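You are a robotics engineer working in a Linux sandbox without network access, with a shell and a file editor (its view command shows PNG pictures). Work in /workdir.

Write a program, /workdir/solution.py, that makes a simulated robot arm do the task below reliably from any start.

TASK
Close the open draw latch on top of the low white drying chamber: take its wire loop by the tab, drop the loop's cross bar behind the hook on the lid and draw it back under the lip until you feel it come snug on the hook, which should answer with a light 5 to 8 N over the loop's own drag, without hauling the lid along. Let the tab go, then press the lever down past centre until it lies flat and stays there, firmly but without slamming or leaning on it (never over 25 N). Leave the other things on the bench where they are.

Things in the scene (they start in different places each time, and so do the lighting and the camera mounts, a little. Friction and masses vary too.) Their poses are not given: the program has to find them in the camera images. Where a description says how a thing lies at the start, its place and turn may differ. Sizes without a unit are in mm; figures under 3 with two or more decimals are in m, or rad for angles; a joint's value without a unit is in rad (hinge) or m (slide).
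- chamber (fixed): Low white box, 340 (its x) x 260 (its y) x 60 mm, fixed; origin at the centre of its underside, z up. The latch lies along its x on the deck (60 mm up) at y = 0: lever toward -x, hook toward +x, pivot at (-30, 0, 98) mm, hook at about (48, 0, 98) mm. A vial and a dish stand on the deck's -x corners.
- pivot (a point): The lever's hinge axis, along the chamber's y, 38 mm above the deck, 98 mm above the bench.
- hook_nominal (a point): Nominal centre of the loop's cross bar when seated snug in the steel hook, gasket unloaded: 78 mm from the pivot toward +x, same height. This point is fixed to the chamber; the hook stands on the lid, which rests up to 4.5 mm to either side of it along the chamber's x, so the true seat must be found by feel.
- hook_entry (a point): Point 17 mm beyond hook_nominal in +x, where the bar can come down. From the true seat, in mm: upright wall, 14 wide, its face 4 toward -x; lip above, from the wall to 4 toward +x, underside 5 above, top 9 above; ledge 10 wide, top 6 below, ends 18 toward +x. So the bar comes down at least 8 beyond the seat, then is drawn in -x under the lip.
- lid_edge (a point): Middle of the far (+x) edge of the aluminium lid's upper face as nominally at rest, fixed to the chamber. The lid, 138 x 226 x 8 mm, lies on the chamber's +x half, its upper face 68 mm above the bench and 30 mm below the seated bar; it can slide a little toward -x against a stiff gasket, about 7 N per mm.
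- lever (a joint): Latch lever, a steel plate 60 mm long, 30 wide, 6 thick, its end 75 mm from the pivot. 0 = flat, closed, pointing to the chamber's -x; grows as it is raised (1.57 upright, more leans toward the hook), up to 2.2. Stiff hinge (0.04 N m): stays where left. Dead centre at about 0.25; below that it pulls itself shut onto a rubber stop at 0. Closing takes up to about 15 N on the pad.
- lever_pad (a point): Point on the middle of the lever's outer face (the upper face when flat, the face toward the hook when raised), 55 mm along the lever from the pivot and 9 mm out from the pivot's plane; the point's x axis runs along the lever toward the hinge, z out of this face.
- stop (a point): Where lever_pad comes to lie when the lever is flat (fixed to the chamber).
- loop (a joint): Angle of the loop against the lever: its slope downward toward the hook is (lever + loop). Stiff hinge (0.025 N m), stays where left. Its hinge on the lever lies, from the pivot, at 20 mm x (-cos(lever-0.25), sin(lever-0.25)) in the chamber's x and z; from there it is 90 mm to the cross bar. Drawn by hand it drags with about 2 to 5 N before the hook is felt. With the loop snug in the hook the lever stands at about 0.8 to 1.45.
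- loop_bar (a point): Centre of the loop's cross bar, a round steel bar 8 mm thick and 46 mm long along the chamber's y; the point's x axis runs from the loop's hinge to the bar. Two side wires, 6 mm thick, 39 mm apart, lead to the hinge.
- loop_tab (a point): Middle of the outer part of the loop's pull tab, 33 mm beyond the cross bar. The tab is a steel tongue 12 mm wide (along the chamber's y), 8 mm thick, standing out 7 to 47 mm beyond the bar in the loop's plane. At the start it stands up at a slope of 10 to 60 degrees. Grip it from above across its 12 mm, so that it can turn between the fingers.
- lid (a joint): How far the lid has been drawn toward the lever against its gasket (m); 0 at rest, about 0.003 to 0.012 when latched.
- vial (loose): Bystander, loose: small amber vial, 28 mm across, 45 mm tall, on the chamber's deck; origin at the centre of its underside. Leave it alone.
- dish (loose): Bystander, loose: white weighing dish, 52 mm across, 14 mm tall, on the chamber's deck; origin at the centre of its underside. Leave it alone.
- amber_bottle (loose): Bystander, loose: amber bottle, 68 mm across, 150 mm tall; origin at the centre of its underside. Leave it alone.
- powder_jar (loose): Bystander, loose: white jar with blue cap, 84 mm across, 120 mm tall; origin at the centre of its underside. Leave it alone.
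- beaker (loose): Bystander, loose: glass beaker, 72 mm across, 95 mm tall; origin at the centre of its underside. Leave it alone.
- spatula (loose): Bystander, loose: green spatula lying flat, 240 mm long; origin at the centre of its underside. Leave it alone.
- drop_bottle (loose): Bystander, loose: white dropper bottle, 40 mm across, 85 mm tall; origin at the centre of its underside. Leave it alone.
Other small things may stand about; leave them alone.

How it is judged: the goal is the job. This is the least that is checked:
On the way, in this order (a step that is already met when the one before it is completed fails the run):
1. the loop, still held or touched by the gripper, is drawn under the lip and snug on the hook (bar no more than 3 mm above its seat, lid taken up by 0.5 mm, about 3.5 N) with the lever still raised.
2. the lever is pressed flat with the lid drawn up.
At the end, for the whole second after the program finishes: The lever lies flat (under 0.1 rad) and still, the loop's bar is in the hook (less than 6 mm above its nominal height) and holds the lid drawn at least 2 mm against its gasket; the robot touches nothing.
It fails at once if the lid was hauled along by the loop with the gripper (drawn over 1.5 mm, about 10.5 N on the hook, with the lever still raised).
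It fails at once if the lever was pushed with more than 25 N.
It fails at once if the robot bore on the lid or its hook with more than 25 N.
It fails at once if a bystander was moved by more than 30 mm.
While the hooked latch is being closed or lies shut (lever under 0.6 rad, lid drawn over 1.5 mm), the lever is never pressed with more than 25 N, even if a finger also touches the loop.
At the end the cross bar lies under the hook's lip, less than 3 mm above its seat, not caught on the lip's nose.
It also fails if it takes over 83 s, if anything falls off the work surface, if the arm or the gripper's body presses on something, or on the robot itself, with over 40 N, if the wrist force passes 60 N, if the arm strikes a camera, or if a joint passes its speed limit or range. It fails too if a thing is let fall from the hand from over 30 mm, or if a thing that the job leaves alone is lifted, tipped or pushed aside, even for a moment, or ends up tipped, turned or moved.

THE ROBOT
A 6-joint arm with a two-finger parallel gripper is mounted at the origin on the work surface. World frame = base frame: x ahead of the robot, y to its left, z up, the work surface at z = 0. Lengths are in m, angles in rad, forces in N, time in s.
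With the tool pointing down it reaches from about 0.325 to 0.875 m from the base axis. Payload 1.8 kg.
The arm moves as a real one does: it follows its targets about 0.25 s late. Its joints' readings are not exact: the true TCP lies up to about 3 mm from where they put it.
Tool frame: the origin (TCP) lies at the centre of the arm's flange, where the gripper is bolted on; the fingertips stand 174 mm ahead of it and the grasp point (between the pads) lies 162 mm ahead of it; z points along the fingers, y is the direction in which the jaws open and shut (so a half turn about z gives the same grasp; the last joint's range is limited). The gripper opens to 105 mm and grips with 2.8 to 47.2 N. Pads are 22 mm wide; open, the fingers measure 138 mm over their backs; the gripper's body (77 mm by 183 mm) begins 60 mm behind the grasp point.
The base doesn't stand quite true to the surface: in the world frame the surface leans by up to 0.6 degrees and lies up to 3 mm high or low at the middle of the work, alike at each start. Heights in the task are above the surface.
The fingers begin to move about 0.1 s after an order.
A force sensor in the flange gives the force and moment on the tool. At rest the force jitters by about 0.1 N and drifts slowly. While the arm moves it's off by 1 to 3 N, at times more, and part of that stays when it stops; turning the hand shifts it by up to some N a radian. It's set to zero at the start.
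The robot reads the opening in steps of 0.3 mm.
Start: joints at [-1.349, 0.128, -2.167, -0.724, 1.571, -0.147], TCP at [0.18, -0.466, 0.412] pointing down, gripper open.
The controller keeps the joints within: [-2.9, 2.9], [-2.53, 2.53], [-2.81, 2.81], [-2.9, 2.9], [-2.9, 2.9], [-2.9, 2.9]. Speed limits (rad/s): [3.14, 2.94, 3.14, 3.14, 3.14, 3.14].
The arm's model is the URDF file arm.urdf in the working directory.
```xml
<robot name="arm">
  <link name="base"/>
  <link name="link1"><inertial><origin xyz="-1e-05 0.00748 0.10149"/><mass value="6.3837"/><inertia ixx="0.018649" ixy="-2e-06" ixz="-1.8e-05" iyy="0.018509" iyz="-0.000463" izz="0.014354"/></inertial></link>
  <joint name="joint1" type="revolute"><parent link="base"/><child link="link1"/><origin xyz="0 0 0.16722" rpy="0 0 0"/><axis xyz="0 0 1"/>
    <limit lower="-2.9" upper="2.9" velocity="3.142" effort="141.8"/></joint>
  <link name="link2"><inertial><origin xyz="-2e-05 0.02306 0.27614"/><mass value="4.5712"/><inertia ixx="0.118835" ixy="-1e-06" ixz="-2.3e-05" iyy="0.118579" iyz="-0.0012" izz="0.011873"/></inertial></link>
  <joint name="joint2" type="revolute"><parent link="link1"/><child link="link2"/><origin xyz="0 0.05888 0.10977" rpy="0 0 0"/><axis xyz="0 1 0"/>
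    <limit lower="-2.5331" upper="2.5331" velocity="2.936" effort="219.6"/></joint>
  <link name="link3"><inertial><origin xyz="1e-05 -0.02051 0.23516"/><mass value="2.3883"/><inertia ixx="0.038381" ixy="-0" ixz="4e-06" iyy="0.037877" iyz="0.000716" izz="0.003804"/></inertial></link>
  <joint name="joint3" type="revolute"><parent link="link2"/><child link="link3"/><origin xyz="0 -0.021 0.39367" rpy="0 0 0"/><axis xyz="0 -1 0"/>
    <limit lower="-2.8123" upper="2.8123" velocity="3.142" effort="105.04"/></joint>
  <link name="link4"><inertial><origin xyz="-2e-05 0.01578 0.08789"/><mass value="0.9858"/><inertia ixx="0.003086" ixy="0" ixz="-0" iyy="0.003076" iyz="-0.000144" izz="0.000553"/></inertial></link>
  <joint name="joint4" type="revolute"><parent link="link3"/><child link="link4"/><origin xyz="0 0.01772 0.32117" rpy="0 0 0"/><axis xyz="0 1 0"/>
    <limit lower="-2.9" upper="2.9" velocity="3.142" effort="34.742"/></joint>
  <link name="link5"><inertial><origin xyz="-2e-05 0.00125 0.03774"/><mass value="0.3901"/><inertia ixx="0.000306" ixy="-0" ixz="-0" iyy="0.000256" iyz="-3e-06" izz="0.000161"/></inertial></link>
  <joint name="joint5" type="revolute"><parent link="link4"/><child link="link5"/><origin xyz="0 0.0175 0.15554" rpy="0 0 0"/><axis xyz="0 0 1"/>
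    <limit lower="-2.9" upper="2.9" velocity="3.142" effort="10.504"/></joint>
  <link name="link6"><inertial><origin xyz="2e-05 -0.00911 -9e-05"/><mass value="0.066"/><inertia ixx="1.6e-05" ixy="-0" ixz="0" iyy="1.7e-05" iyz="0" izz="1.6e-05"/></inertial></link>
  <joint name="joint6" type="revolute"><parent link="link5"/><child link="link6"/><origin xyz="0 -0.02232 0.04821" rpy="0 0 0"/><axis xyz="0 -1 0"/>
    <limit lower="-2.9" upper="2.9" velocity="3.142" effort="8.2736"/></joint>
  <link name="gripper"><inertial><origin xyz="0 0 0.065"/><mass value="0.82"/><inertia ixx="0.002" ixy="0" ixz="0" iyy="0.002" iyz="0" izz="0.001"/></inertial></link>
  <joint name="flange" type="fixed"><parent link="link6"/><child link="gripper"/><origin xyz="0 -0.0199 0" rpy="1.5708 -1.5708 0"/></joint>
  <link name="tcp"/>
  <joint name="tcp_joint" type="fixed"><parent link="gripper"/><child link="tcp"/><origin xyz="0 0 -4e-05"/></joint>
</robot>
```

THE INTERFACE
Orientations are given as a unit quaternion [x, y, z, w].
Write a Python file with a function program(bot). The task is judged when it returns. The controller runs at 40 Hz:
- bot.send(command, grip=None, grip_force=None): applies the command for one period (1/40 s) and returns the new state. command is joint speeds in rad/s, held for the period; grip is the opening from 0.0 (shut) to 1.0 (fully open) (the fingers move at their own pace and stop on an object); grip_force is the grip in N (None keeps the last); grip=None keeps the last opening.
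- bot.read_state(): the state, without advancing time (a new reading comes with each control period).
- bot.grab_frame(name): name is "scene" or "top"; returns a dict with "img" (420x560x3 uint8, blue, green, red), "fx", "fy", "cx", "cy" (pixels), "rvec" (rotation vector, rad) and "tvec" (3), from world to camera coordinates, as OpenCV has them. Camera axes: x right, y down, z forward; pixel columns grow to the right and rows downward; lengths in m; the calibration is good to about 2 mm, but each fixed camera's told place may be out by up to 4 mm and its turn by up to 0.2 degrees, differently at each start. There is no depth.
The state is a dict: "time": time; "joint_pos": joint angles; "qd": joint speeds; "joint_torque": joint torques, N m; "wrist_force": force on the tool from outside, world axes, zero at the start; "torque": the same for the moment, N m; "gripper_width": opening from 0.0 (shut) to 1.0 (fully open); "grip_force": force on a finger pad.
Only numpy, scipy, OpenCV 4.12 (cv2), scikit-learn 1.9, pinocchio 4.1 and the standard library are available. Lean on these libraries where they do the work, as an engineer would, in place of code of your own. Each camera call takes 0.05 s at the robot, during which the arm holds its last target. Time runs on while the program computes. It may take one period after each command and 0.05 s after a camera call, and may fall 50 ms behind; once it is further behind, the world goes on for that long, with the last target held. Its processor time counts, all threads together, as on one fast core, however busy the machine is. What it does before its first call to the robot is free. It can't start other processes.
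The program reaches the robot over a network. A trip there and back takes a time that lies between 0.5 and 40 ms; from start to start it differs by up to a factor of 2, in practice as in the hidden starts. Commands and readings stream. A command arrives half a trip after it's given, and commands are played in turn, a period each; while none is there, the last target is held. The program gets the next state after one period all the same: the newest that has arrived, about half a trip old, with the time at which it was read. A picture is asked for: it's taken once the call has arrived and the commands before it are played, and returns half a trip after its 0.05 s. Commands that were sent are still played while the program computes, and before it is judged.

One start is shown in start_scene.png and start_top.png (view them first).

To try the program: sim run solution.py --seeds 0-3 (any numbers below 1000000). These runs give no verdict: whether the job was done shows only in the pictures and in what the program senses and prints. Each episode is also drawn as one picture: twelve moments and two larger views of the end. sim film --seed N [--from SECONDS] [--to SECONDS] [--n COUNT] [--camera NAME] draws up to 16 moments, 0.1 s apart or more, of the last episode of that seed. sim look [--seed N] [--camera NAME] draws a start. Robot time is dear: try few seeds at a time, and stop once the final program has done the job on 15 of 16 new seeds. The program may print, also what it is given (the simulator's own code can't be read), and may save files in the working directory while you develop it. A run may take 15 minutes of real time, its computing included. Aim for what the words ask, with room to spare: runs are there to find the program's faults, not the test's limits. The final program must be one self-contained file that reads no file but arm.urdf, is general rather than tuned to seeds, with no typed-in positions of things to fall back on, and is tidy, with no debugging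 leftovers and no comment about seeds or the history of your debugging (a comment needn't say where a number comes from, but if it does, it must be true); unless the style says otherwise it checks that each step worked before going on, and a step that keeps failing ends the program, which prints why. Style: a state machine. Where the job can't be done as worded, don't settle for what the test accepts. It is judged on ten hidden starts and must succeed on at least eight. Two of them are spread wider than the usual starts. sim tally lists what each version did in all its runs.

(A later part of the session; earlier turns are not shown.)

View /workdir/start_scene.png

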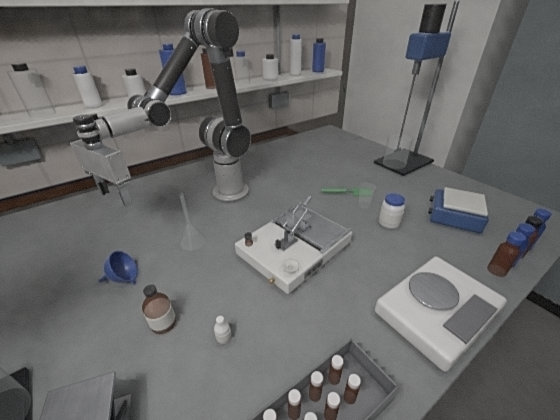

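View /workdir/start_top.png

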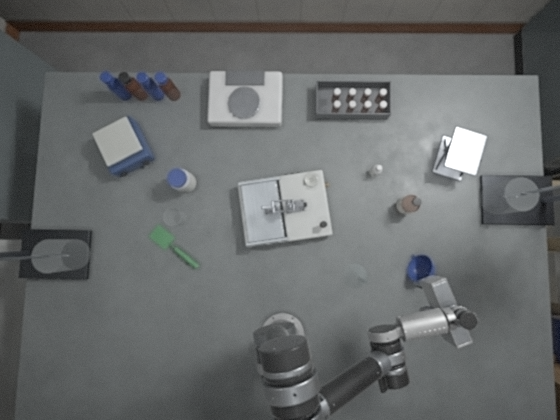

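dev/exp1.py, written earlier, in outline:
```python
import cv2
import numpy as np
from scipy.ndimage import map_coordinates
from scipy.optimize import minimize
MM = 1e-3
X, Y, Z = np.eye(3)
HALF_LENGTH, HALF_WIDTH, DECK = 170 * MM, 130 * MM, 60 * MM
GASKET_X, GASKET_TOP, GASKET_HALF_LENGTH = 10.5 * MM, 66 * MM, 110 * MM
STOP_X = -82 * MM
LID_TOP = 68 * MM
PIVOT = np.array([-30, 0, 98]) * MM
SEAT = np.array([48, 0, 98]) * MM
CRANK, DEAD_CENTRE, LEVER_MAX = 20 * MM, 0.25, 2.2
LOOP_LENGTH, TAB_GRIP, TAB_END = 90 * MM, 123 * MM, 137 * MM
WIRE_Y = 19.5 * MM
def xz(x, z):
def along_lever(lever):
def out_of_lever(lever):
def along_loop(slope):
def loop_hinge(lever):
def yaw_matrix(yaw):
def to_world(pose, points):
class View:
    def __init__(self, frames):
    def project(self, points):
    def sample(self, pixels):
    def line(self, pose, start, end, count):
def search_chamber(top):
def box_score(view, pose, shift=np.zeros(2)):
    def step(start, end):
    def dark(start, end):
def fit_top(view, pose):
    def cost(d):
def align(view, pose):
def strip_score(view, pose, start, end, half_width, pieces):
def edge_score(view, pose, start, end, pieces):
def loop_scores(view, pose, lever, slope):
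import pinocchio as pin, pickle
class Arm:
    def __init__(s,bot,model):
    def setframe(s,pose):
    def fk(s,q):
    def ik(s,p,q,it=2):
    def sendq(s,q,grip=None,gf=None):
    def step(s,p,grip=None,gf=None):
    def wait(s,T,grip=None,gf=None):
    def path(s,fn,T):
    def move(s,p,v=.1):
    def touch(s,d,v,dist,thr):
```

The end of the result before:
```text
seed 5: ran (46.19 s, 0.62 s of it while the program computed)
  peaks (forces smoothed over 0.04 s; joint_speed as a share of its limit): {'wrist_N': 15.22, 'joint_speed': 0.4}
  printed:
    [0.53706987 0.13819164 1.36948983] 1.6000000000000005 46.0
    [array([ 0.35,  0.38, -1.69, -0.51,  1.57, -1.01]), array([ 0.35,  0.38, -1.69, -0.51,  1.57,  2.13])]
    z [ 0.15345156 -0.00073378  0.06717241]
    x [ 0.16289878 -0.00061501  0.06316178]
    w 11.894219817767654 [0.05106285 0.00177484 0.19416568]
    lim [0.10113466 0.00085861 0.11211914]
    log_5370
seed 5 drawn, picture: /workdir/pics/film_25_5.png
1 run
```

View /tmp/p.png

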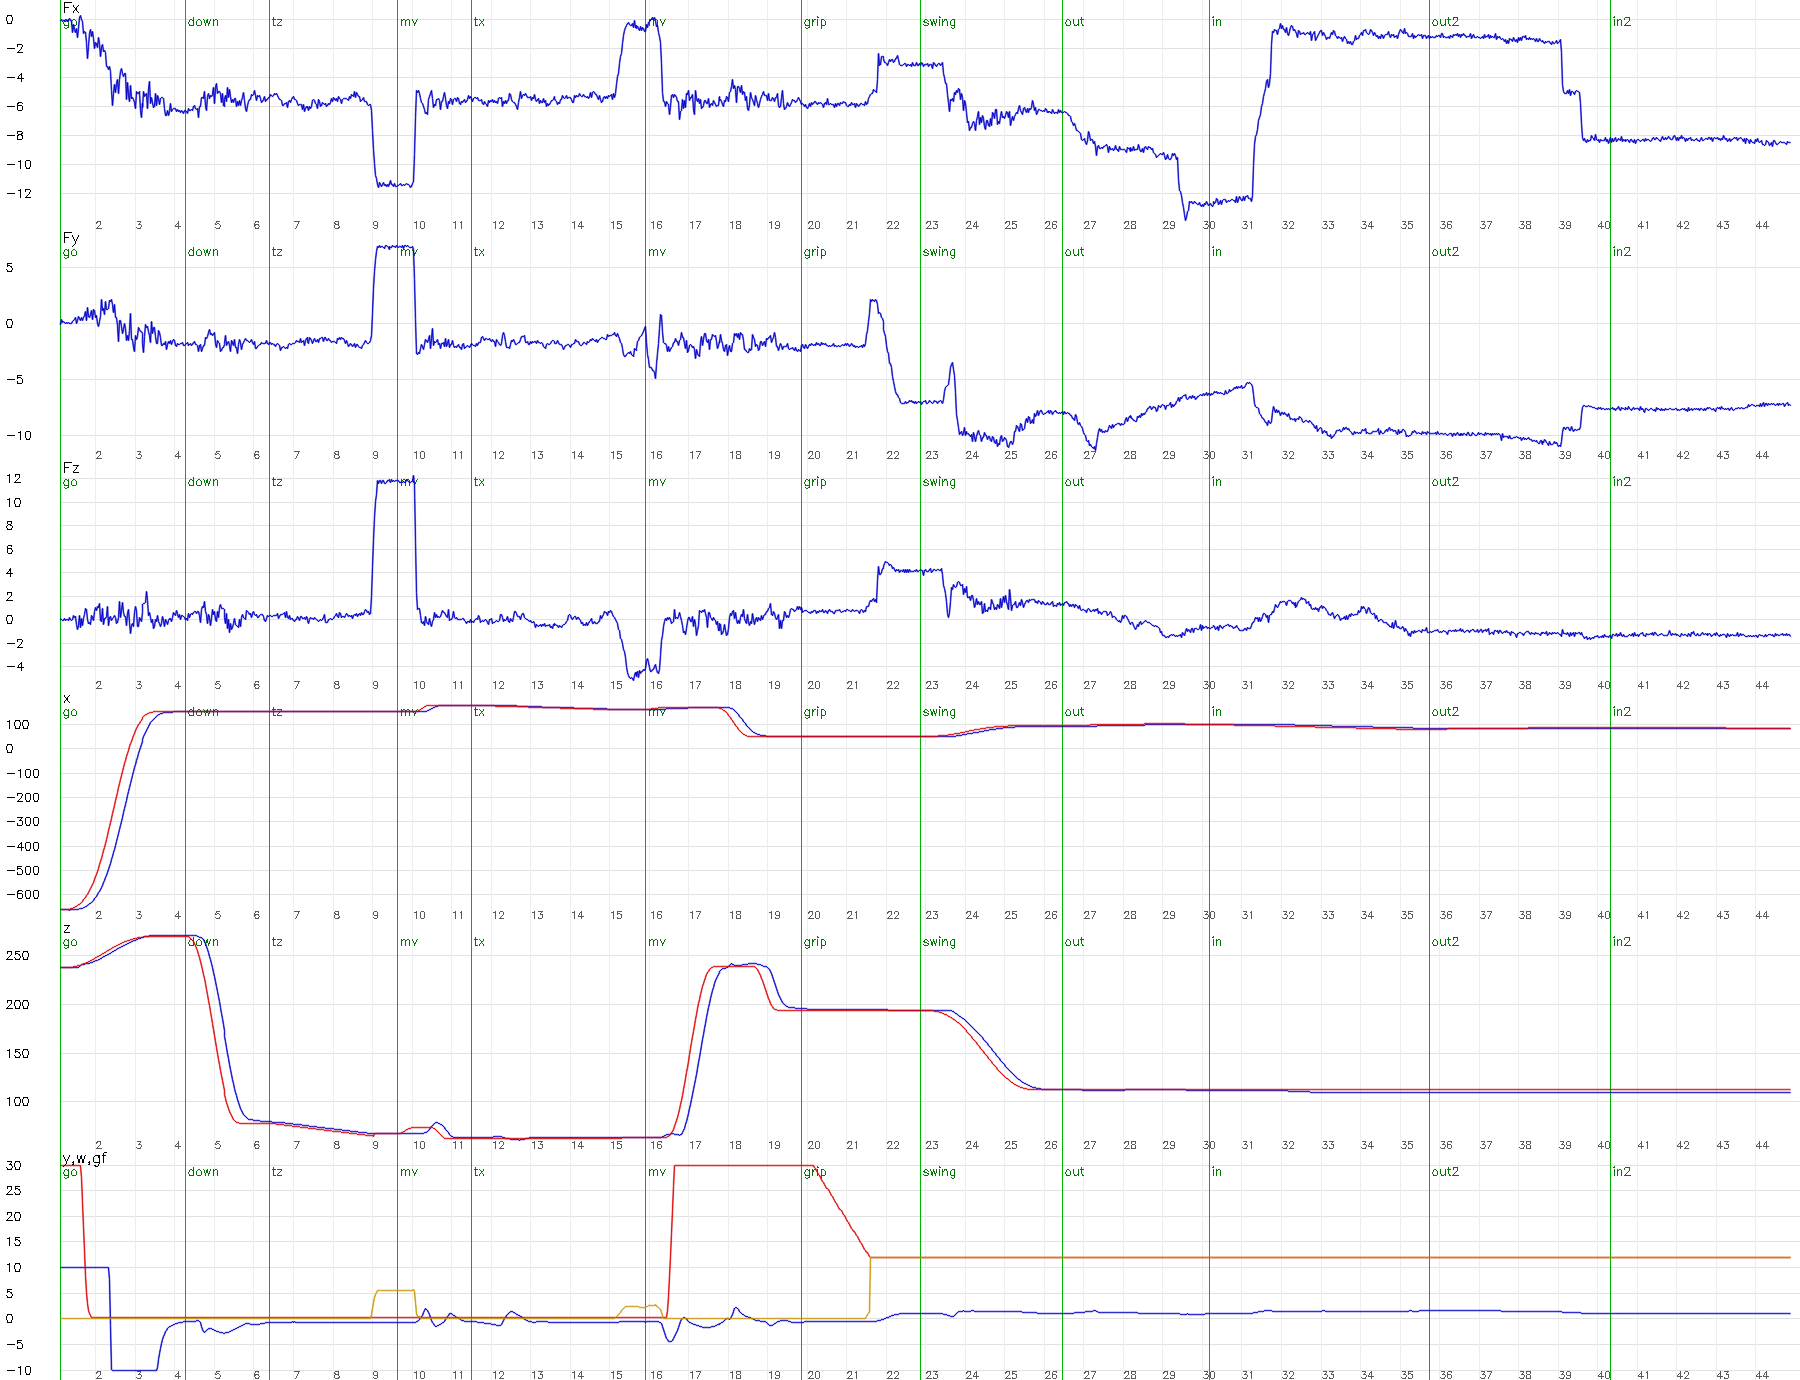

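```bash
cd /workdir; python3 dev/plot.py data/log_5370.pkl 26 45; cat > dev/jq.py <<'E'
import sys,pickle,numpy as np,pinocchio as pin,cv2
sys.path.insert(0,'dev')
from exp1 import *
L=pickle.load(open('data/log_5370.pkl','rb'))
class B:
    def read_state(s): return {'joint_pos':L[200]['q']}
r=Arm(B(),pin.buildModelFromUrdf('arm.urdf')); r.setframe([0.53706987,0.13819164,1.36948983]); r.Rt=r.R@np.diag([1,-1,-1.])
np.set_printoptions(linewidth=220,precision=2,suppress=True)
q=L[200]['q']
for l in L[130::10]:
    q=r.ik(l['cmd'],q,10)
    print('%5.2f %6s'%(l['t'],l['tag']),l['cmd']*1e3,(l['pos']-l['cmd'])*1e3,(l['q']-q)*1e3,l['tau'])
E
python3 dev/jq.py
```

View /tmp/p.png

```text
 4.34   down [153.     0.   269.43] [ 0.11 -0.52  1.65] [-0.28 -1.48  1.97  1.22  0.01  0.03] [11.41 -9.57 23.16 -0.66 -0.04 -0.69]
 4.59   down [153.     0.   251.83] [ 0.24 -0.42 18.  ] [ -0.04 -22.44  30.08  52.24   0.01   0.  ] [11.38 -4.84 13.23 -5.63 -0.03 -0.68]
 4.84   down [153.     0.   204.42] [ 1.23 -1.97 48.65] [  0.01 -69.64  67.25 130.78   0.    -0.  ] [11.4   1.28  3.99 -6.63 -0.01 -0.71]
 5.09   down [153.     0.   143.58] [ 1.61 -2.58 64.59] [   0.   -112.47   65.56  172.44    0.01   -0.  ] [11.41  2.28  3.11 -6.75  0.01 -0.71]
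 5.34   down [153.     0.    96.17] [ 1.67 -2.68 53.65] [  -0.   -106.91   35.99  140.07    0.01    0.  ] [11.43 -7.34  3.25 -6.69 -0.01 -0.7 ]
 5.59   down [153.     0.    78.57] [ 1.09 -1.75 23.72] [ -0.   -49.99  13.87  64.77   0.01  -0.  ] [ 11.41 -19.7    2.75  -6.4   -0.01  -0.69]
 5.84   down [153.   0.  78.] [ 0.6  -0.97  4.73] [-0.   -9.09  4.47 13.14  0.01  0.  ] [ 11.43 -19.64   2.07  -6.16  -0.01  -0.68]
 6.09   down [153.   0.  78.] [ 0.68 -1.1   2.56] [-0.   -3.41  1.99  1.65  0.01  0.  ] [ 11.43 -13.59   1.61  -6.06  -0.01  -0.71]
 6.34   down [153.   0.  78.] [ 0.49 -0.78  1.37] [-0.   -1.4   1.29 -0.03  0.01  0.  ] [ 11.44 -13.85   1.61  -6.09  -0.02  -0.69]
 6.59     tz [153.     0.    76.88] [ 0.44 -0.71  2.08] [-0.   -3.18  1.29  1.99  0.01  0.  ] [ 11.45 -13.     1.57  -6.06  -0.03  -0.67]
 6.84     tz [153.     0.    75.63] [ 0.4  -0.64  2.19] [ 0.   -3.6   1.26  2.7   0.01 -0.  ] [ 11.45 -13.44   1.57  -6.1   -0.03  -0.69]
 7.09     tz [153.     0.    74.38] [ 0.4  -0.64  2.21] [ 0.   -3.66  1.25  2.78  0.01  0.  ] [ 11.44 -13.46   1.52  -6.09  -0.05  -0.69]
 7.34     tz [153.     0.    73.13] [ 0.4  -0.64  2.23] [-0.   -3.7   1.23  2.78  0.01  0.  ] [ 11.45 -13.48   1.5   -6.08  -0.02  -0.69]
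 7.59     tz [153.     0.    71.88] [ 0.4  -0.64  2.23] [ 0.   -3.71  1.22  2.78  0.01  0.  ] [ 11.44 -13.53   1.48  -6.09  -0.03  -0.71]
 7.84     tz [153.     0.    70.63] [ 0.4  -0.64  2.23] [ 0.   -3.72  1.2   2.77  0.01  0.01] [ 11.48 -13.57   1.44  -6.09  -0.03  -0.69]
 8.09     tz [153.     0.    69.38] [ 0.4  -0.65  2.23] [ 0.   -3.73  1.19  2.76  0.01 -0.  ] [ 11.47 -13.6    1.41  -6.09  -0.04  -0.69]
 8.34     tz [153.     0.    68.13] [ 0.4  -0.65  2.23] [-0.   -3.74  1.18  2.75  0.01  0.  ] [ 11.52 -13.62   1.38  -6.09  -0.03  -0.69]
 8.59     tz [153.     0.    66.88] [ 0.4  -0.65  2.23] [-0.   -3.74  1.16  2.74  0.01  0.  ] [ 11.47 -13.63   1.35  -6.1   -0.02  -0.69]
 8.84     tz [153.     0.    65.63] [ 0.41 -0.65  2.23] [ 0.   -3.74  1.15  2.73  0.01  0.  ] [ 11.47 -13.67   1.33  -6.11  -0.04  -0.7 ]
 9.09     tz [153.45  -0.73  67.17] [ 0.03 -0.05 -0.05] [ 0.02  0.75 -2.1  -5.81 -0.07  0.24] [11.49 -9.86  1.29 -6.09 -0.02 -0.69]
 9.34     tz [153.45  -0.73  67.17] [ 0.03 -0.05 -0.06] [ 0.02  0.8  -2.11 -5.91 -0.07  0.24] [ 11.48 -17.39   5.01  -4.06  -0.06  -0.69]
 9.59     tz [153.45  -0.73  67.17] [ 0.03 -0.05 -0.06] [ 0.02  0.79 -2.11 -5.91 -0.07  0.24] [ 11.49 -18.65   5.8   -3.44  -0.05  -0.7 ]
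 9.84     mv [153.45  -0.73  70.5 ] [ 0.03 -0.06 -3.39] [  0.02   8.46  -2.33 -13.8   -0.07   0.24] [ 11.48 -22.3    5.98  -3.01  -0.03  -0.72]
10.09     mv [153.81  -0.72  73.17] [-0.37  0.02 -5.99] [ -0.48  13.89  -3.15 -19.36  -0.02  -0.28] [ 11.46 -45.61   6.37   0.07  -0.04  -0.68]
10.34     mv [175.87  -0.11  73.17] [-21.61   2.04  -5.  ] [-26.67 -10.74 -49.94 -32.19  -0.01 -29.08] [ 14.84 -42.55  21.9   -0.66  -0.03   0.73]
10.59     mv [180.     0.    71.46] [-5.84 -1.42  6.84] [ -8.72 -17.47 -16.49  -8.38   0.02 -10.85] [ 9.94 -7.69 17.3  -0.45 -0.08  0.71]
10.84     mv [180.     0.    62.32] [-0.62 -0.23  9.61] [ -0.99 -21.46  -1.58  18.31   0.01  -1.92] [ 11.14 -11.71  18.17  -3.19  -0.04   0.68]
11.09     mv [180.     0.    62.17] [-0.57  0.43  0.95] [-0.36 -3.69  0.48  7.99  0.01 -0.33] [ 11.49 -18.39  18.42  -6.11  -0.05   0.69]
11.34     mv [180.     0.    62.17] [ 0.26 -0.49  1.14] [-0.1  -1.62  1.07  1.53  0.01 -0.07] [ 11.46 -14.59  18.24  -6.07  -0.03   0.7 ]
11.59     tx [179.37  -0.    62.17] [ 1.01 -0.6   1.01] [ 0.78 -0.43  2.56  1.06  0.    0.78] [ 11.31 -15.01  18.08  -6.08  -0.04   0.66]
11.84     tx [178.12   0.    62.17] [ 2.42 -0.83  1.25] [2.38 0.72 5.5  1.55 0.01 2.38] [  8.19 -17.4   14.2   -6.1   -0.04   0.27]
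12.09     tx [176.87   0.    62.17] [ 3.89 -1.15  1.62] [3.99 1.81 8.44 1.6  0.01 3.98] [  1.9  -23.44   5.66  -6.09  -0.07  -0.74]
12.34     tx [175.63   0.    62.17] [4.35 0.02 0.62] [5.59 2.89 7.68 1.64 0.01 2.48] [ -7.62 -32.82   1.67  -6.12  -0.04  -0.67]
12.59     tx [174.38   0.    62.17] [ 3.33  1.14 -1.04] [5.26 3.96 5.03 1.58 0.01 1.97] [-11.62 -45.55   1.49  -6.09  -0.05  -0.7 ]
12.84     tx [173.13   0.    62.17] [ 1.75 -0.09 -0.55] [2.19 2.83 4.35 1.56 0.01 1.79] [-11.21 -48.33   1.42  -6.09  -0.05  -0.68]
13.09     tx [171.88   0.    62.17] [ 1.75 -0.64  0.86] [1.71 0.57 4.21 1.55 0.01 1.73] [-11.33 -47.8    1.41  -6.07  -0.04  -0.69]
13.34     tx [170.63   0.    62.17] [ 1.72 -0.63  0.87] [1.69 0.5  4.12 1.56 0.   1.71] [-11.36 -48.11   1.42  -6.08  -0.04  -0.67]
13.59     tx [169.38   0.    62.17] [ 1.73 -0.64  0.92] [1.71 0.41 4.11 1.55 0.01 1.71] [-11.37 -48.02   1.4   -6.1   -0.06  -0.67]
13.84     tx [168.13   0.    62.17] [ 1.73 -0.64  0.93] [1.71 0.39 4.1  1.55 0.01 1.71] [-11.37 -47.99   1.39  -6.09  -0.07  -0.68]
14.09     tx [166.88   0.    62.17] [ 1.73 -0.64  0.93] [1.71 0.39 4.09 1.54 0.01 1.71] [-11.36 -47.94   1.37  -6.1   -0.06  -0.68]
14.34     tx [165.63   0.    62.17] [ 1.73 -0.64  0.93] [1.71 0.39 4.09 1.54 0.01 1.72] [-11.37 -47.9    1.35  -6.1   -0.09  -0.68]
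14.59     tx [164.38   0.    62.17] [ 1.73 -0.64  0.93] [1.72 0.38 4.08 1.54 0.01 1.71] [-11.37 -47.83   1.32  -6.1   -0.06  -0.68]
14.84     tx [163.13   0.    62.17] [ 1.73 -0.65  0.93] [1.73 0.37 4.07 1.53 0.01 1.73] [-11.37 -47.79   1.32  -6.09  -0.08  -0.7 ]
15.09     tx [161.88  -0.    62.17] [ 1.72 -0.65  0.93] [1.72 0.37 4.06 1.53 0.01 1.73] [-11.37 -47.77   1.31  -6.1   -0.07  -0.7 ]
15.34     tx [162.9   -0.62  63.16] [-0.15  0.    0.02] [-0.3   0.32 -2.47 -5.5   0.32 -0.68] [-12.86 -48.63   0.55  -5.82  -0.13  -0.72]
15.59     tx [162.9   -0.62  63.16] [-0.31  0.01  0.09] [-0.53  0.01 -2.96 -5.77  0.39 -0.93] [-11.45 -50.1    5.42  -3.83  -0.21  -0.53]
15.84     tx [162.9   -0.62  63.16] [-0.26 -0.    0.32] [-0.51 -0.39 -3.02 -5.73  0.49 -0.92] [-10.48 -49.97  11.46  -1.12  -0.36  -0.21]
16.09     mv [165.57  -0.62  63.16] [-3.06  0.09  0.39] [-4.06 -3.15 -8.95 -8.    0.34 -4.46] [ -9.02 -48.47  15.96  -0.32  -0.47   0.05]
16.34     mv [168.9   -0.62  63.16] [-5.83 -0.88  0.93] [ -8.44  -5.98 -11.57  -6.47   0.15  -6.05] [  4.08 -36.13  19.55  -0.97  -0.55   0.68]
16.59     mv [168.9   -0.59  69.73] [-2.78 -3.56 -2.85] [ -6.63   8.85  -1.53 -16.71   0.    -1.53] [ 12.06 -24.45  18.01  -0.59  -0.55   0.68]
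16.84     mv [168.9   -0.46 106.9 ] [ -1.45   0.59 -38.7 ] [ -1.4   81.57  -7.6  -81.79   0.01  -0.47] [ 11.36 -71.2   19.66  -0.57  -0.58   0.69]
17.09     mv [168.9   -0.25 166.64] [  0.18  -0.75 -59.56] [  -0.41  118.89  -32.99 -150.31    0.01   -0.37] [ 11.5  -58.35  20.52  -0.    -0.54   0.68]
17.34     mv [168.9   -0.07 218.22] [  0.75  -1.55 -54.6 ] [  -0.34   95.79  -52.49 -149.61    0.01   -0.34] [ 11.44 -46.96  21.97  -0.01  -0.55   0.67]
17.59     mv [168.9   -0.   238.49] [  0.84  -1.53 -24.32] [ -0.21  39.11 -31.3  -75.53   0.01  -0.26] [ 11.36 -36.98  21.72  -0.3   -0.55   0.66]
17.84     mv [164.72   0.   239.17] [ 4.61 -0.79 -3.18] [  5.36  11.43   3.71 -11.8    0.01   5.35] [ 11.03 -38.55  21.69  -0.59  -0.56   0.66]
18.09     mv [122.15   0.   239.17] [44.76  0.34  2.55] [61.34 53.65 90.44 30.54  0.06 54.59] [-19.91 -53.96  -0.56  -3.27  -0.56  -0.74]
18.34     mv [ 66.96   0.   239.17] [57.82  1.08  1.25] [ 86.82  66.13 107.07  42.69   0.01  81.19] [-15.62 -46.99   2.7   -6.22  -0.57  -0.77]
18.59     mv [ 51.06  -0.   239.17] [25.19  0.08  2.85] [39.57 23.51 44.95 20.27 -0.01 36.57] [-10.62 -33.03   4.72  -6.19  -0.57  -0.73]
18.84     mv [ 51.06   0.   227.12] [ 4.46 -0.49 13.12] [  6.77 -16.91  25.55  40.22  -0.01   6.46] [-10.07 -32.47   4.36  -6.22  -0.55  -0.68]
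19.09     mv [ 51.06   0.   199.27] [ 1.44 -1.31 32.49] [  1.4  -57.33  36.61  81.27   0.01   0.93] [-11.35   9.81   2.81  -6.25  -0.56  -0.68]
19.34     mv [ 51.06  -0.   194.17] [ 0.4  -0.37  9.72] [  0.39 -18.16  11.84  28.47   0.01   0.13] [-11.23 -14.4    4.52  -6.28  -0.57  -0.68]
19.59     mv [ 51.06  -0.   194.17] [ 0.34 -0.64  2.53] [ 0.1  -3.68  2.86  3.95  0.01  0.02] [-11.27  -8.58   3.79  -6.06  -0.58  -0.67]
19.84     mv [ 51.06  -0.   194.17] [ 0.31 -0.67  1.61] [ 0.03 -1.81  1.4   0.15  0.    0.  ] [-11.31  -7.58   3.66  -6.08  -0.57  -0.69]
20.09   grip [ 51.06  -0.   194.17] [ 0.26 -0.6   1.1 ] [ 0.   -0.95  1.14 -0.33  0.01 -0.  ] [-11.28  -7.57   3.65  -6.07  -0.57  -0.7 ]
20.34   grip [ 51.06   0.   194.17] [ 0.26 -0.59  0.99] [ 0.   -0.77  1.11 -0.36  0.01  0.  ] [-11.31  -7.49   3.66  -6.08  -0.58  -0.67]
20.59   grip [ 51.06   0.01 194.17] [ 0.25 -0.58  0.95] [-0.   -0.72  1.09 -0.36  0.01 -0.01] [-11.31  -7.49   3.64  -6.09  -0.58  -0.67]
20.84   grip [ 51.06   0.01 194.17] [ 0.25 -0.57  0.95] [-0.   -0.71  1.09 -0.36  0.01 -0.  ] [-11.3   -7.47   3.62  -6.05  -0.56  -0.7 ]
21.09   grip [ 51.06   0.01 194.17] [ 0.24 -0.57  0.95] [-0.01 -0.71  1.09 -0.36  0.01 -0.  ] [-11.3   -7.48   3.66  -6.07  -0.57  -0.7 ]
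21.34   grip [ 51.06   0.01 194.17] [ 0.25 -0.57  0.95] [-0.   -0.71  1.09 -0.36  0.01 -0.  ] [-11.28  -7.48   3.65  -6.07  -0.59  -0.7 ]
21.59   grip [ 51.06   0.22 194.17] [ 0.3  -0.67  0.88] [-0.09 -0.37  1.55 -0.03  0.3  -0.03] [-11.29  -7.48   3.64  -6.1   -0.6   -0.7 ]
21.84   grip [ 51.06   2.02 194.17] [ 0.26 -2.29  0.72] [-1.32  2.6   5.71  1.09  0.41 -1.3 ] [-10.02 -12.23   2.99  -5.86  -0.74  -0.54]
22.09   grip [ 51.06   2.77 194.17] [-0.11 -2.36  0.01] [-1.88  3.8   4.6  -1.13  0.18 -1.87] [ -6.51 -25.5    1.13  -4.75  -0.88   0.03]
22.34   grip [ 51.06   1.77 194.17] [-0.43 -0.83 -0.58] [-1.23  2.14  0.02 -3.13 -0.08 -1.63] [ -3.35 -37.4    0.03  -3.86  -0.88   0.63]
22.59   grip [ 51.06   1.77 194.17] [-0.44 -0.83 -0.58] [-1.24  2.13  0.   -3.13 -0.09 -1.64] [ -4.21 -34.19   2.3   -3.57  -0.89   0.49]
22.84   grip [ 51.06   1.77 194.17] [-0.43 -0.83 -0.58] [-1.23  2.14  0.01 -3.13 -0.09 -1.64] [ -4.36 -33.62   2.9   -3.47  -0.89   0.48]
23.09  swing [ 51.43   1.77 193.86] [-0.8  -0.83 -0.27] [-1.82  1.15 -0.24 -2.39 -0.09 -2.23] [ -4.2  -33.18   3.01  -3.48  -0.89   0.48]
23.34  swing [ 53.61   1.77 191.97] [-2.98 -0.83  1.61] [-5.31 -4.81 -1.68  2.14 -0.09 -5.72] [ -1.33 -26.04   3.77  -4.15  -0.88   0.77]
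23.59  swing [ 58.33   1.77 187.58] [-7.76 -1.18  6.13] [-12.86 -18.1   -4.89  10.78  -0.9   -8.84] [12.74 -1.06  8.28 -5.43 -0.48  0.79]
23.84  swing [ 65.28   1.77 180.26] [-9.42 -0.29  7.72] [-14.72 -24.62  -8.55  14.25  -0.95 -11.56] [13.02 -4.37 16.19 -3.44 -0.24  0.76]
24.09  swing [ 73.34   1.77 170.11] [-11.18  -0.27  10.28] [-16.86 -31.89  -8.75  22.71  -2.11 -13.6 ] [15.02 -3.6  15.9  -4.09  0.12  0.79]
24.34  swing [ 81.15   1.77 157.82] [-11.5   -0.28  12.43] [-17.   -37.12  -8.17  29.33  -2.51 -13.49] [15.34 -4.56 15.89 -4.27  0.24  0.81]
24.59  swing [ 87.54   1.77 144.73] [-10.23  -0.3   13.5 ] [-14.89 -38.68  -6.65  32.62  -2.49 -11.49] [15.13 -5.51 15.59 -4.31  0.26  0.8 ]
24.84  swing [ 91.98   1.77 132.46] [-8.27 -0.29 12.86] [-11.8  -35.96  -5.06  31.72  -2.47  -8.51] [14.96 -6.8  15.2  -4.37  0.26  0.83]
25.09  swing [ 94.57   1.77 122.55] [-6.3  -0.29 10.61] [ -8.79 -29.46  -3.93  26.5   -2.45  -5.57] [14.88 -8.11 14.73 -4.34  0.25  0.83]
25.34  swing [ 95.84   1.77 115.99] [-4.67 -0.41  7.33] [ -6.42 -20.53  -3.06  18.39  -2.4   -3.28] [14.55 -9.34 13.41 -4.44  0.25  0.82]
25.59  swing [ 96.31   1.77 112.9 ] [-3.51 -0.57  3.84] [ -4.82 -11.25  -2.55   9.39  -2.33  -1.8 ] [ 14.16 -10.23  12.08  -4.59   0.25   0.79]
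25.84  swing [ 96.4    1.77 112.29] [-2.84 -0.67  1.19] [-3.91 -4.32 -2.45  2.33 -2.29 -0.97] [ 13.91 -10.42  11.31  -4.67   0.25   0.77]
26.09  swing [ 96.4    1.77 112.29] [-2.64 -0.71  0.29] [-3.65 -1.96 -2.47 -0.18 -2.29 -0.71] [13.95 -9.91 11.12 -4.76  0.26  0.79]
26.34  swing [ 96.4    1.77 112.29] [-2.62 -0.73  0.18] [-3.62 -1.65 -2.47 -0.56 -2.3  -0.64] [13.98 -9.68 11.1  -4.76  0.25  0.76]
26.59    out [ 96.85   1.77 112.29] [-3.06 -0.73  0.16] [-4.28 -1.98 -3.34 -1.1  -2.31 -1.28] [14.07 -9.56 11.26 -4.76  0.23  0.76]
26.84    out [ 97.6    1.77 112.29] [-3.74 -0.59 -0.08] [-5.12 -2.2  -4.79 -1.93 -2.5  -1.9 ] [15.07 -9.71 12.79 -4.48  0.22  0.8 ]
27.09    out [ 98.35   1.77 112.29] [-4.3  -0.38 -0.41] [-5.73 -2.24 -6.19 -2.78 -2.65 -2.18] [15.95 -9.67 14.85 -4.11  0.26  0.85]
27.34    out [ 99.1    1.77 112.29] [-4.66 -0.41 -0.48] [-6.   -2.28 -6.89 -3.6  -3.42 -2.2 ] [16.46 -9.7  14.86 -3.68  0.53  0.84]
27.59    out [ 99.85   1.77 112.29] [-4.46 -0.49 -0.36] [-5.78 -2.18 -6.86 -4.4  -3.37 -2.12] [15.79 -9.95 15.42 -3.29  0.55  0.82]
27.84    out [100.6    1.77 112.29] [-4.38 -0.55 -0.29] [-5.7  -2.14 -7.03 -5.22 -3.34 -2.08] [ 15.65 -10.08  15.66  -2.89   0.56   0.82]
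28.09    out [101.35   1.77 112.29] [-4.3  -0.6  -0.22] [-5.63 -2.09 -7.22 -6.03 -3.3  -2.04] [ 15.53 -10.28  15.89  -2.48   0.54   0.81]
28.34    out [102.1    1.77 112.29] [-4.24 -0.65 -0.16] [-5.58 -2.04 -7.41 -6.84 -3.27 -2.  ] [ 15.44 -10.45  16.14  -2.05   0.54   0.78]
28.59    out [102.85   1.77 112.29] [-4.19 -0.69 -0.12] [-5.54 -1.97 -7.62 -7.66 -3.24 -1.95] [ 15.4  -10.67  16.45  -1.65   0.55   0.8 ]
28.84    out [103.6    1.77 112.29] [-4.15 -0.73 -0.08] [-5.53 -1.88 -7.85 -8.47 -3.22 -1.91] [ 15.36 -10.93  16.77  -1.24   0.53   0.78]
29.09    out [104.35   1.77 112.29] [-4.12 -0.77 -0.07] [-5.52 -1.79 -8.1  -9.29 -3.2  -1.87] [ 15.39 -11.22  17.11  -0.82   0.56   0.79]
29.34    out [105.1    1.77 112.29] [-4.1  -0.82 -0.04] [ -5.52  -1.71  -8.33 -10.11  -3.18  -1.82] [ 15.38 -11.43  17.4   -0.4    0.54   0.74]
29.59    out [101.13   0.86 112.12] [ 0.    0.03 -0.09] [ 1.3   0.81 -2.34 -6.25 -3.56  5.81] [ 17.41 -11.55  18.4   -0.53   0.56   0.76]
29.84    out [101.13   0.86 112.12] [-0.01  0.05 -0.19] [ 1.38  0.93 -2.03 -5.52 -3.76  5.84] [  5.76 -16.42  12.17  -1.76   0.65  -0.65]
30.09    out [101.13   0.86 112.12] [-0.01  0.07 -0.2 ] [ 1.39  0.93 -2.05 -5.51 -3.73  4.12] [  3.91 -17.43  10.46  -2.19   0.68  -0.69]
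30.34     in [100.33   0.86 112.12] [ 0.79  0.07 -0.2 ] [ 2.57  1.6  -0.49 -4.63 -3.72  4.91] [  2.99 -18.09   9.69  -2.34   0.66  -0.71]
30.59     in [ 99.33   0.86 112.12] [ 1.79  0.08 -0.21] [ 4.04  2.44  1.44 -3.51 -3.72  5.79] [  0.38 -20.35   7.35  -2.76   0.64  -0.74]
30.84     in [ 98.33   0.86 112.12] [ 2.79  0.09 -0.22] [ 5.52  3.28  3.36 -2.4  -3.7   6.1 ] [ -2.56 -22.93   4.48  -3.3    0.67  -0.81]
31.09     in [ 97.33   0.86 112.12] [ 3.79  0.1  -0.22] [ 7.01  4.12  5.28 -1.3  -3.68  6.31] [ -5.57 -25.54   1.62  -3.85   0.66  -0.85]
31.34     in [ 96.33   0.86 112.12] [ 4.73  0.42 -0.43] [ 8.55  4.91  6.51 -0.33 -3.38  6.18] [ -8.56 -28.13   0.15  -4.36   0.66  -0.81]
31.59     in [ 95.33   0.86 112.12] [ 5.68  0.7  -0.62] [10.09  5.7   7.82  0.65 -3.13  6.09] [-11.55 -30.73  -1.46  -4.92   0.67  -0.78]
31.84     in [ 94.33   0.86 112.12] [ 6.27  0.55 -0.62] [10.7   6.52  8.4  -0.68 -2.71  6.27] [-11.68 -33.34  -2.02  -4.21   0.66  -0.84]
32.09     in [ 93.33   0.86 112.12] [ 6.26  0.53 -0.98] [10.71  7.33  8.57 -0.97 -2.76  6.09] [-11.64 -35.9   -2.26  -4.08   0.65  -0.78]
32.34     in [ 92.33   0.86 112.12] [ 6.16  0.56 -1.43] [10.6   8.15  8.62 -1.06 -2.8   6.01] [-11.41 -38.49  -2.35  -4.03   0.68  -0.76]
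32.59     in [ 91.33   0.86 112.12] [ 6.05  0.59 -1.88] [10.51  8.97  8.67 -1.14 -2.84  5.97] [-11.22 -41.03  -2.42  -4.02   0.65  -0.76]
32.84     in [ 90.33   0.86 112.12] [ 5.96  0.63 -2.33] [10.42  9.78  8.72 -1.23 -2.87  5.92] [-11.07 -43.56  -2.51  -3.97   0.66  -0.74]
33.09     in [ 89.33   0.86 112.12] [ 5.87  0.66 -2.66] [10.34 10.34  8.74 -1.24 -2.91  5.89] [-10.9  -43.22  -2.51  -4.     0.68  -0.72]
33.34     in [ 88.33   0.86 112.12] [ 5.86  0.63 -2.26] [10.31  9.49  8.57 -1.   -2.87  5.91] [-10.88 -42.    -2.35  -4.09   0.67  -0.73]
33.59     in [ 87.33   0.86 112.12] [ 5.84  0.62 -2.29] [10.29  9.54  8.56 -1.   -2.88  5.91] [-10.85 -41.97  -2.35  -4.08   0.67  -0.74]
33.84     in [ 86.33   0.86 112.12] [ 5.82  0.61 -2.3 ] [10.27  9.54  8.54 -0.98 -2.89  5.91] [-10.82 -41.99  -2.35  -4.07   0.68  -0.73]
34.09     in [ 85.33   0.86 112.12] [ 5.8   0.61 -2.32] [10.25  9.56  8.52 -0.95 -2.89  5.91] [-10.78 -42.02  -2.33  -4.1    0.68  -0.74]
34.34     in [ 84.33   0.86 112.12] [ 5.78  0.62 -2.36] [10.24  9.6   8.49 -0.92 -2.87  5.89] [-10.73 -42.1   -2.32  -4.11   0.66  -0.74]
34.59     in [ 83.33   0.86 112.12] [ 5.76  0.63 -2.39] [10.23  9.64  8.47 -0.89 -2.87  5.88] [-10.76 -42.22  -2.3   -4.14   0.67  -0.73]
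34.84     in [ 82.33   0.86 112.12] [ 5.75  0.64 -2.43] [10.23  9.7   8.45 -0.87 -2.84  5.85] [-10.72 -42.38  -2.31  -4.14   0.66  -0.71]
35.09     in [ 81.33   0.86 112.12] [ 5.75  0.65 -2.46] [10.25  9.74  8.44 -0.85 -2.82  5.83] [-10.77 -42.44  -2.29  -4.16   0.66  -0.7 ]
35.34     in [ 81.13   0.86 112.12] [ 5.02  0.65 -2.49] [ 9.14  9.19  7.09 -1.58 -2.82  4.76] [-10.58 -42.37  -2.22  -4.17   0.67  -0.72]
35.59     in [ 81.13   0.86 112.12] [ 4.67  0.66 -2.52] [ 8.62  8.97  6.5  -1.83 -2.83  4.29] [-10.53 -42.5   -2.21  -4.19   0.67  -0.71]
35.84   out2 [ 81.38   0.86 112.12] [ 4.37  0.66 -2.53] [ 8.16  8.75  5.95 -2.14 -2.83  3.84] [-10.46 -42.45  -2.17  -4.18   0.68  -0.71]
36.09   out2 [ 81.88   0.86 112.12] [ 3.87  0.66 -2.53] [ 7.4   8.35  5.03 -2.67 -2.84  3.07] [ -9.35 -41.56  -1.25  -4.02   0.66  -0.56]
36.34   out2 [ 82.38   0.86 112.12] [ 3.37  0.66 -2.53] [ 6.64  7.96  4.11 -3.2  -2.84  2.31] [ -7.81 -40.36   0.04  -3.79   0.66  -0.32]
36.59   out2 [ 82.88   0.86 112.12] [ 2.87  0.66 -2.53] [ 5.88  7.56  3.17 -3.73 -2.84  1.56] [ -6.3  -39.11   1.44  -3.54   0.66  -0.06]
36.84   out2 [ 83.38   0.86 112.12] [ 2.37  0.66 -2.53] [ 5.12  7.16  2.25 -4.26 -2.84  0.8 ] [ -4.75 -37.87   2.82  -3.26   0.67   0.15]
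37.09   out2 [ 83.88   0.86 112.12] [ 1.87  0.66 -2.53] [ 4.36  6.76  1.31 -4.79 -2.84  0.03] [ -3.21 -36.6    4.2   -2.98   0.66   0.42]
37.34   out2 [ 84.38   0.86 112.12] [ 1.37  0.66 -2.53] [ 3.6   6.35  0.38 -5.32 -2.84 -0.72] [ -1.68 -35.36   5.62  -2.73   0.68   0.66]
37.59   out2 [ 84.88   0.86 112.12] [ 0.87  0.65 -2.53] [ 2.84  5.95 -0.55 -5.85 -2.84 -0.9 ] [ -0.14 -34.1    7.02  -2.46   0.65   0.72]
37.84   out2 [ 85.38   0.86 112.12] [ 0.37  0.65 -2.53] [ 2.09  5.55 -1.47 -6.39 -2.86 -1.07] [  1.39 -32.86   8.42  -2.21   0.66   0.78]
38.09   out2 [ 85.88   0.86 112.12] [-0.13  0.64 -2.52] [ 1.33  5.15 -2.4  -6.93 -2.86 -1.4 ] [  2.92 -31.56   9.84  -1.95   0.66   0.73]
38.34   out2 [ 86.38   0.86 112.12] [-0.63  0.64 -2.52] [ 0.57  4.74 -3.33 -7.47 -2.87 -1.52] [  4.45 -30.31  11.21  -1.68   0.65   0.78]
38.59   out2 [ 86.88   0.86 112.12] [-1.14  0.63 -2.51] [-0.19  4.34 -4.26 -8.01 -2.9  -1.61] [  6.   -29.05  12.64  -1.43   0.65   0.81]
38.84   out2 [ 87.38   0.86 112.12] [-1.64  0.63 -2.51] [-0.94  3.93 -5.2  -8.55 -2.9  -1.72] [  7.52 -27.77  14.03  -1.17   0.66   0.81]
39.09   out2 [ 87.88   0.86 112.12] [-2.12  0.57 -2.48] [-1.7   3.54 -6.   -9.05 -2.97 -1.79] [  9.05 -26.5   14.23  -0.88   0.65   0.82]
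39.34   out2 [ 88.38   0.86 112.12] [-2.61  0.38 -2.35] [-2.5   3.15 -6.56 -9.52 -3.16 -1.61] [ 10.58 -25.25  15.87  -0.64   0.67   0.79]
39.59   out2 [ 88.88   0.86 112.12] [-3.06  0.17 -2.21] [-3.28  2.75 -7.05 -9.98 -3.34 -1.46] [ 12.14 -23.98  15.69  -0.35   0.65   0.76]
39.84   out2 [ 89.13   0.86 112.12] [-3.31  0.11 -2.18] [ -3.66   2.57  -7.4  -10.22  -3.4   -1.1 ] [ 13.55 -22.76  17.56  -0.08   0.65   0.77]
40.09   out2 [ 89.13   0.86 112.12] [-3.3   0.11 -2.17] [ -3.66   2.57  -7.39 -10.23  -3.4   -0.79] [ 13.92 -22.42  18.06   0.01   0.65   0.78]
40.34    in2 [ 89.08   0.86 112.12] [-3.26  0.11 -2.17] [ -3.59   2.61  -7.3  -10.17  -3.4   -0.67] [ 14.   -22.38  18.16   0.03   0.68   0.76]
40.59    in2 [ 88.83   0.86 112.12] [-3.01  0.11 -2.17] [-3.21  2.81 -6.83 -9.91 -3.4  -0.29] [ 13.58 -22.68  17.84  -0.02   0.67   0.73]
40.84    in2 [ 88.58   0.86 112.12] [-2.76  0.11 -2.17] [-2.83  3.01 -6.35 -9.64 -3.4   0.09] [ 12.85 -23.27  17.2   -0.12   0.66   0.64]
41.09    in2 [ 88.33   0.86 112.12] [-2.51  0.11 -2.17] [-2.46  3.22 -5.88 -9.37 -3.4   0.46] [ 12.08 -23.9   16.47  -0.28   0.65   0.5 ]
41.34    in2 [ 88.08   0.86 112.12] [-2.26  0.11 -2.17] [-2.08  3.42 -5.41 -9.1  -3.41  0.84] [ 11.34 -24.54  15.78  -0.4    0.67   0.39]
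41.59    in2 [ 87.83   0.86 112.12] [-2.01  0.11 -2.17] [-1.71  3.62 -4.94 -8.84 -3.4   1.22] [ 10.56 -25.19  15.11  -0.56   0.67   0.27]
41.84    in2 [ 87.58   0.86 112.12] [-1.76  0.11 -2.17] [-1.33  3.82 -4.47 -8.56 -3.4   1.59] [  9.81 -25.81  14.38  -0.66   0.65   0.15]
42.09    in2 [ 87.33   0.86 112.12] [-1.5   0.11 -2.17] [-0.95  4.03 -4.   -8.3  -3.4   1.97] [  9.05 -26.45  13.68  -0.8    0.67   0.  ]
42.34    in2 [ 87.08   0.86 112.12] [-1.26  0.11 -2.17] [-0.57  4.23 -3.53 -8.03 -3.4   2.35] [  8.28 -27.1   12.97  -0.93   0.65  -0.11]
42.59    in2 [ 86.83   0.86 112.12] [-1.01  0.11 -2.17] [-0.2   4.43 -3.06 -7.76 -3.4   2.73] [  7.5  -27.73  12.25  -1.07   0.66  -0.23]
42.84    in2 [ 86.58   0.86 112.12] [-0.76  0.11 -2.17] [ 0.18  4.63 -2.59 -7.49 -3.4   3.1 ] [  6.75 -28.36  11.56  -1.19   0.65  -0.37]
43.09    in2 [ 86.33   0.86 112.12] [-0.51  0.11 -2.17] [ 0.56  4.83 -2.12 -7.22 -3.4   3.48] [  5.98 -28.99  10.86  -1.36   0.67  -0.48]
43.34    in2 [ 86.08   0.86 112.12] [-0.26  0.11 -2.17] [ 0.94  5.04 -1.65 -6.96 -3.4   3.86] [  5.21 -29.62  10.16  -1.45   0.65  -0.61]
43.59    in2 [ 85.83   0.86 112.12] [-0.01  0.11 -2.17] [ 1.32  5.24 -1.18 -6.7  -3.4   4.24] [  4.45 -30.24   9.46  -1.61   0.66  -0.73]
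43.84    in2 [ 85.58   0.86 112.12] [ 0.25  0.11 -2.17] [ 1.7   5.44 -0.72 -6.43 -3.4   4.05] [  3.68 -30.89   8.74  -1.74   0.65  -0.67]
44.09    in2 [ 85.33   0.86 112.12] [ 0.5   0.11 -2.18] [ 2.08  5.64 -0.25 -6.15 -3.4   4.43] [  2.93 -31.53   8.04  -1.87   0.68  -0.8 ]
44.34    in2 [ 85.13   0.86 112.12] [ 0.69  0.12 -2.18] [ 2.38  5.8   0.11 -5.94 -3.38  4.17] [  2.15 -32.12   7.34  -1.99   0.66  -0.75]
44.59    in2 [ 85.13   0.86 112.12] [ 0.7   0.12 -2.18] [ 2.38  5.8   0.11 -5.94 -3.39  4.17] [  1.79 -32.45   6.94  -2.08   0.66  -0.82]
44.84    in2 [ 85.13   0.86 112.12] [ 0.69  0.12 -2.18] [ 2.38  5.8   0.11 -5.94 -3.38  4.17] [  1.73 -32.52   6.89  -2.08   0.65  -0.83]
```

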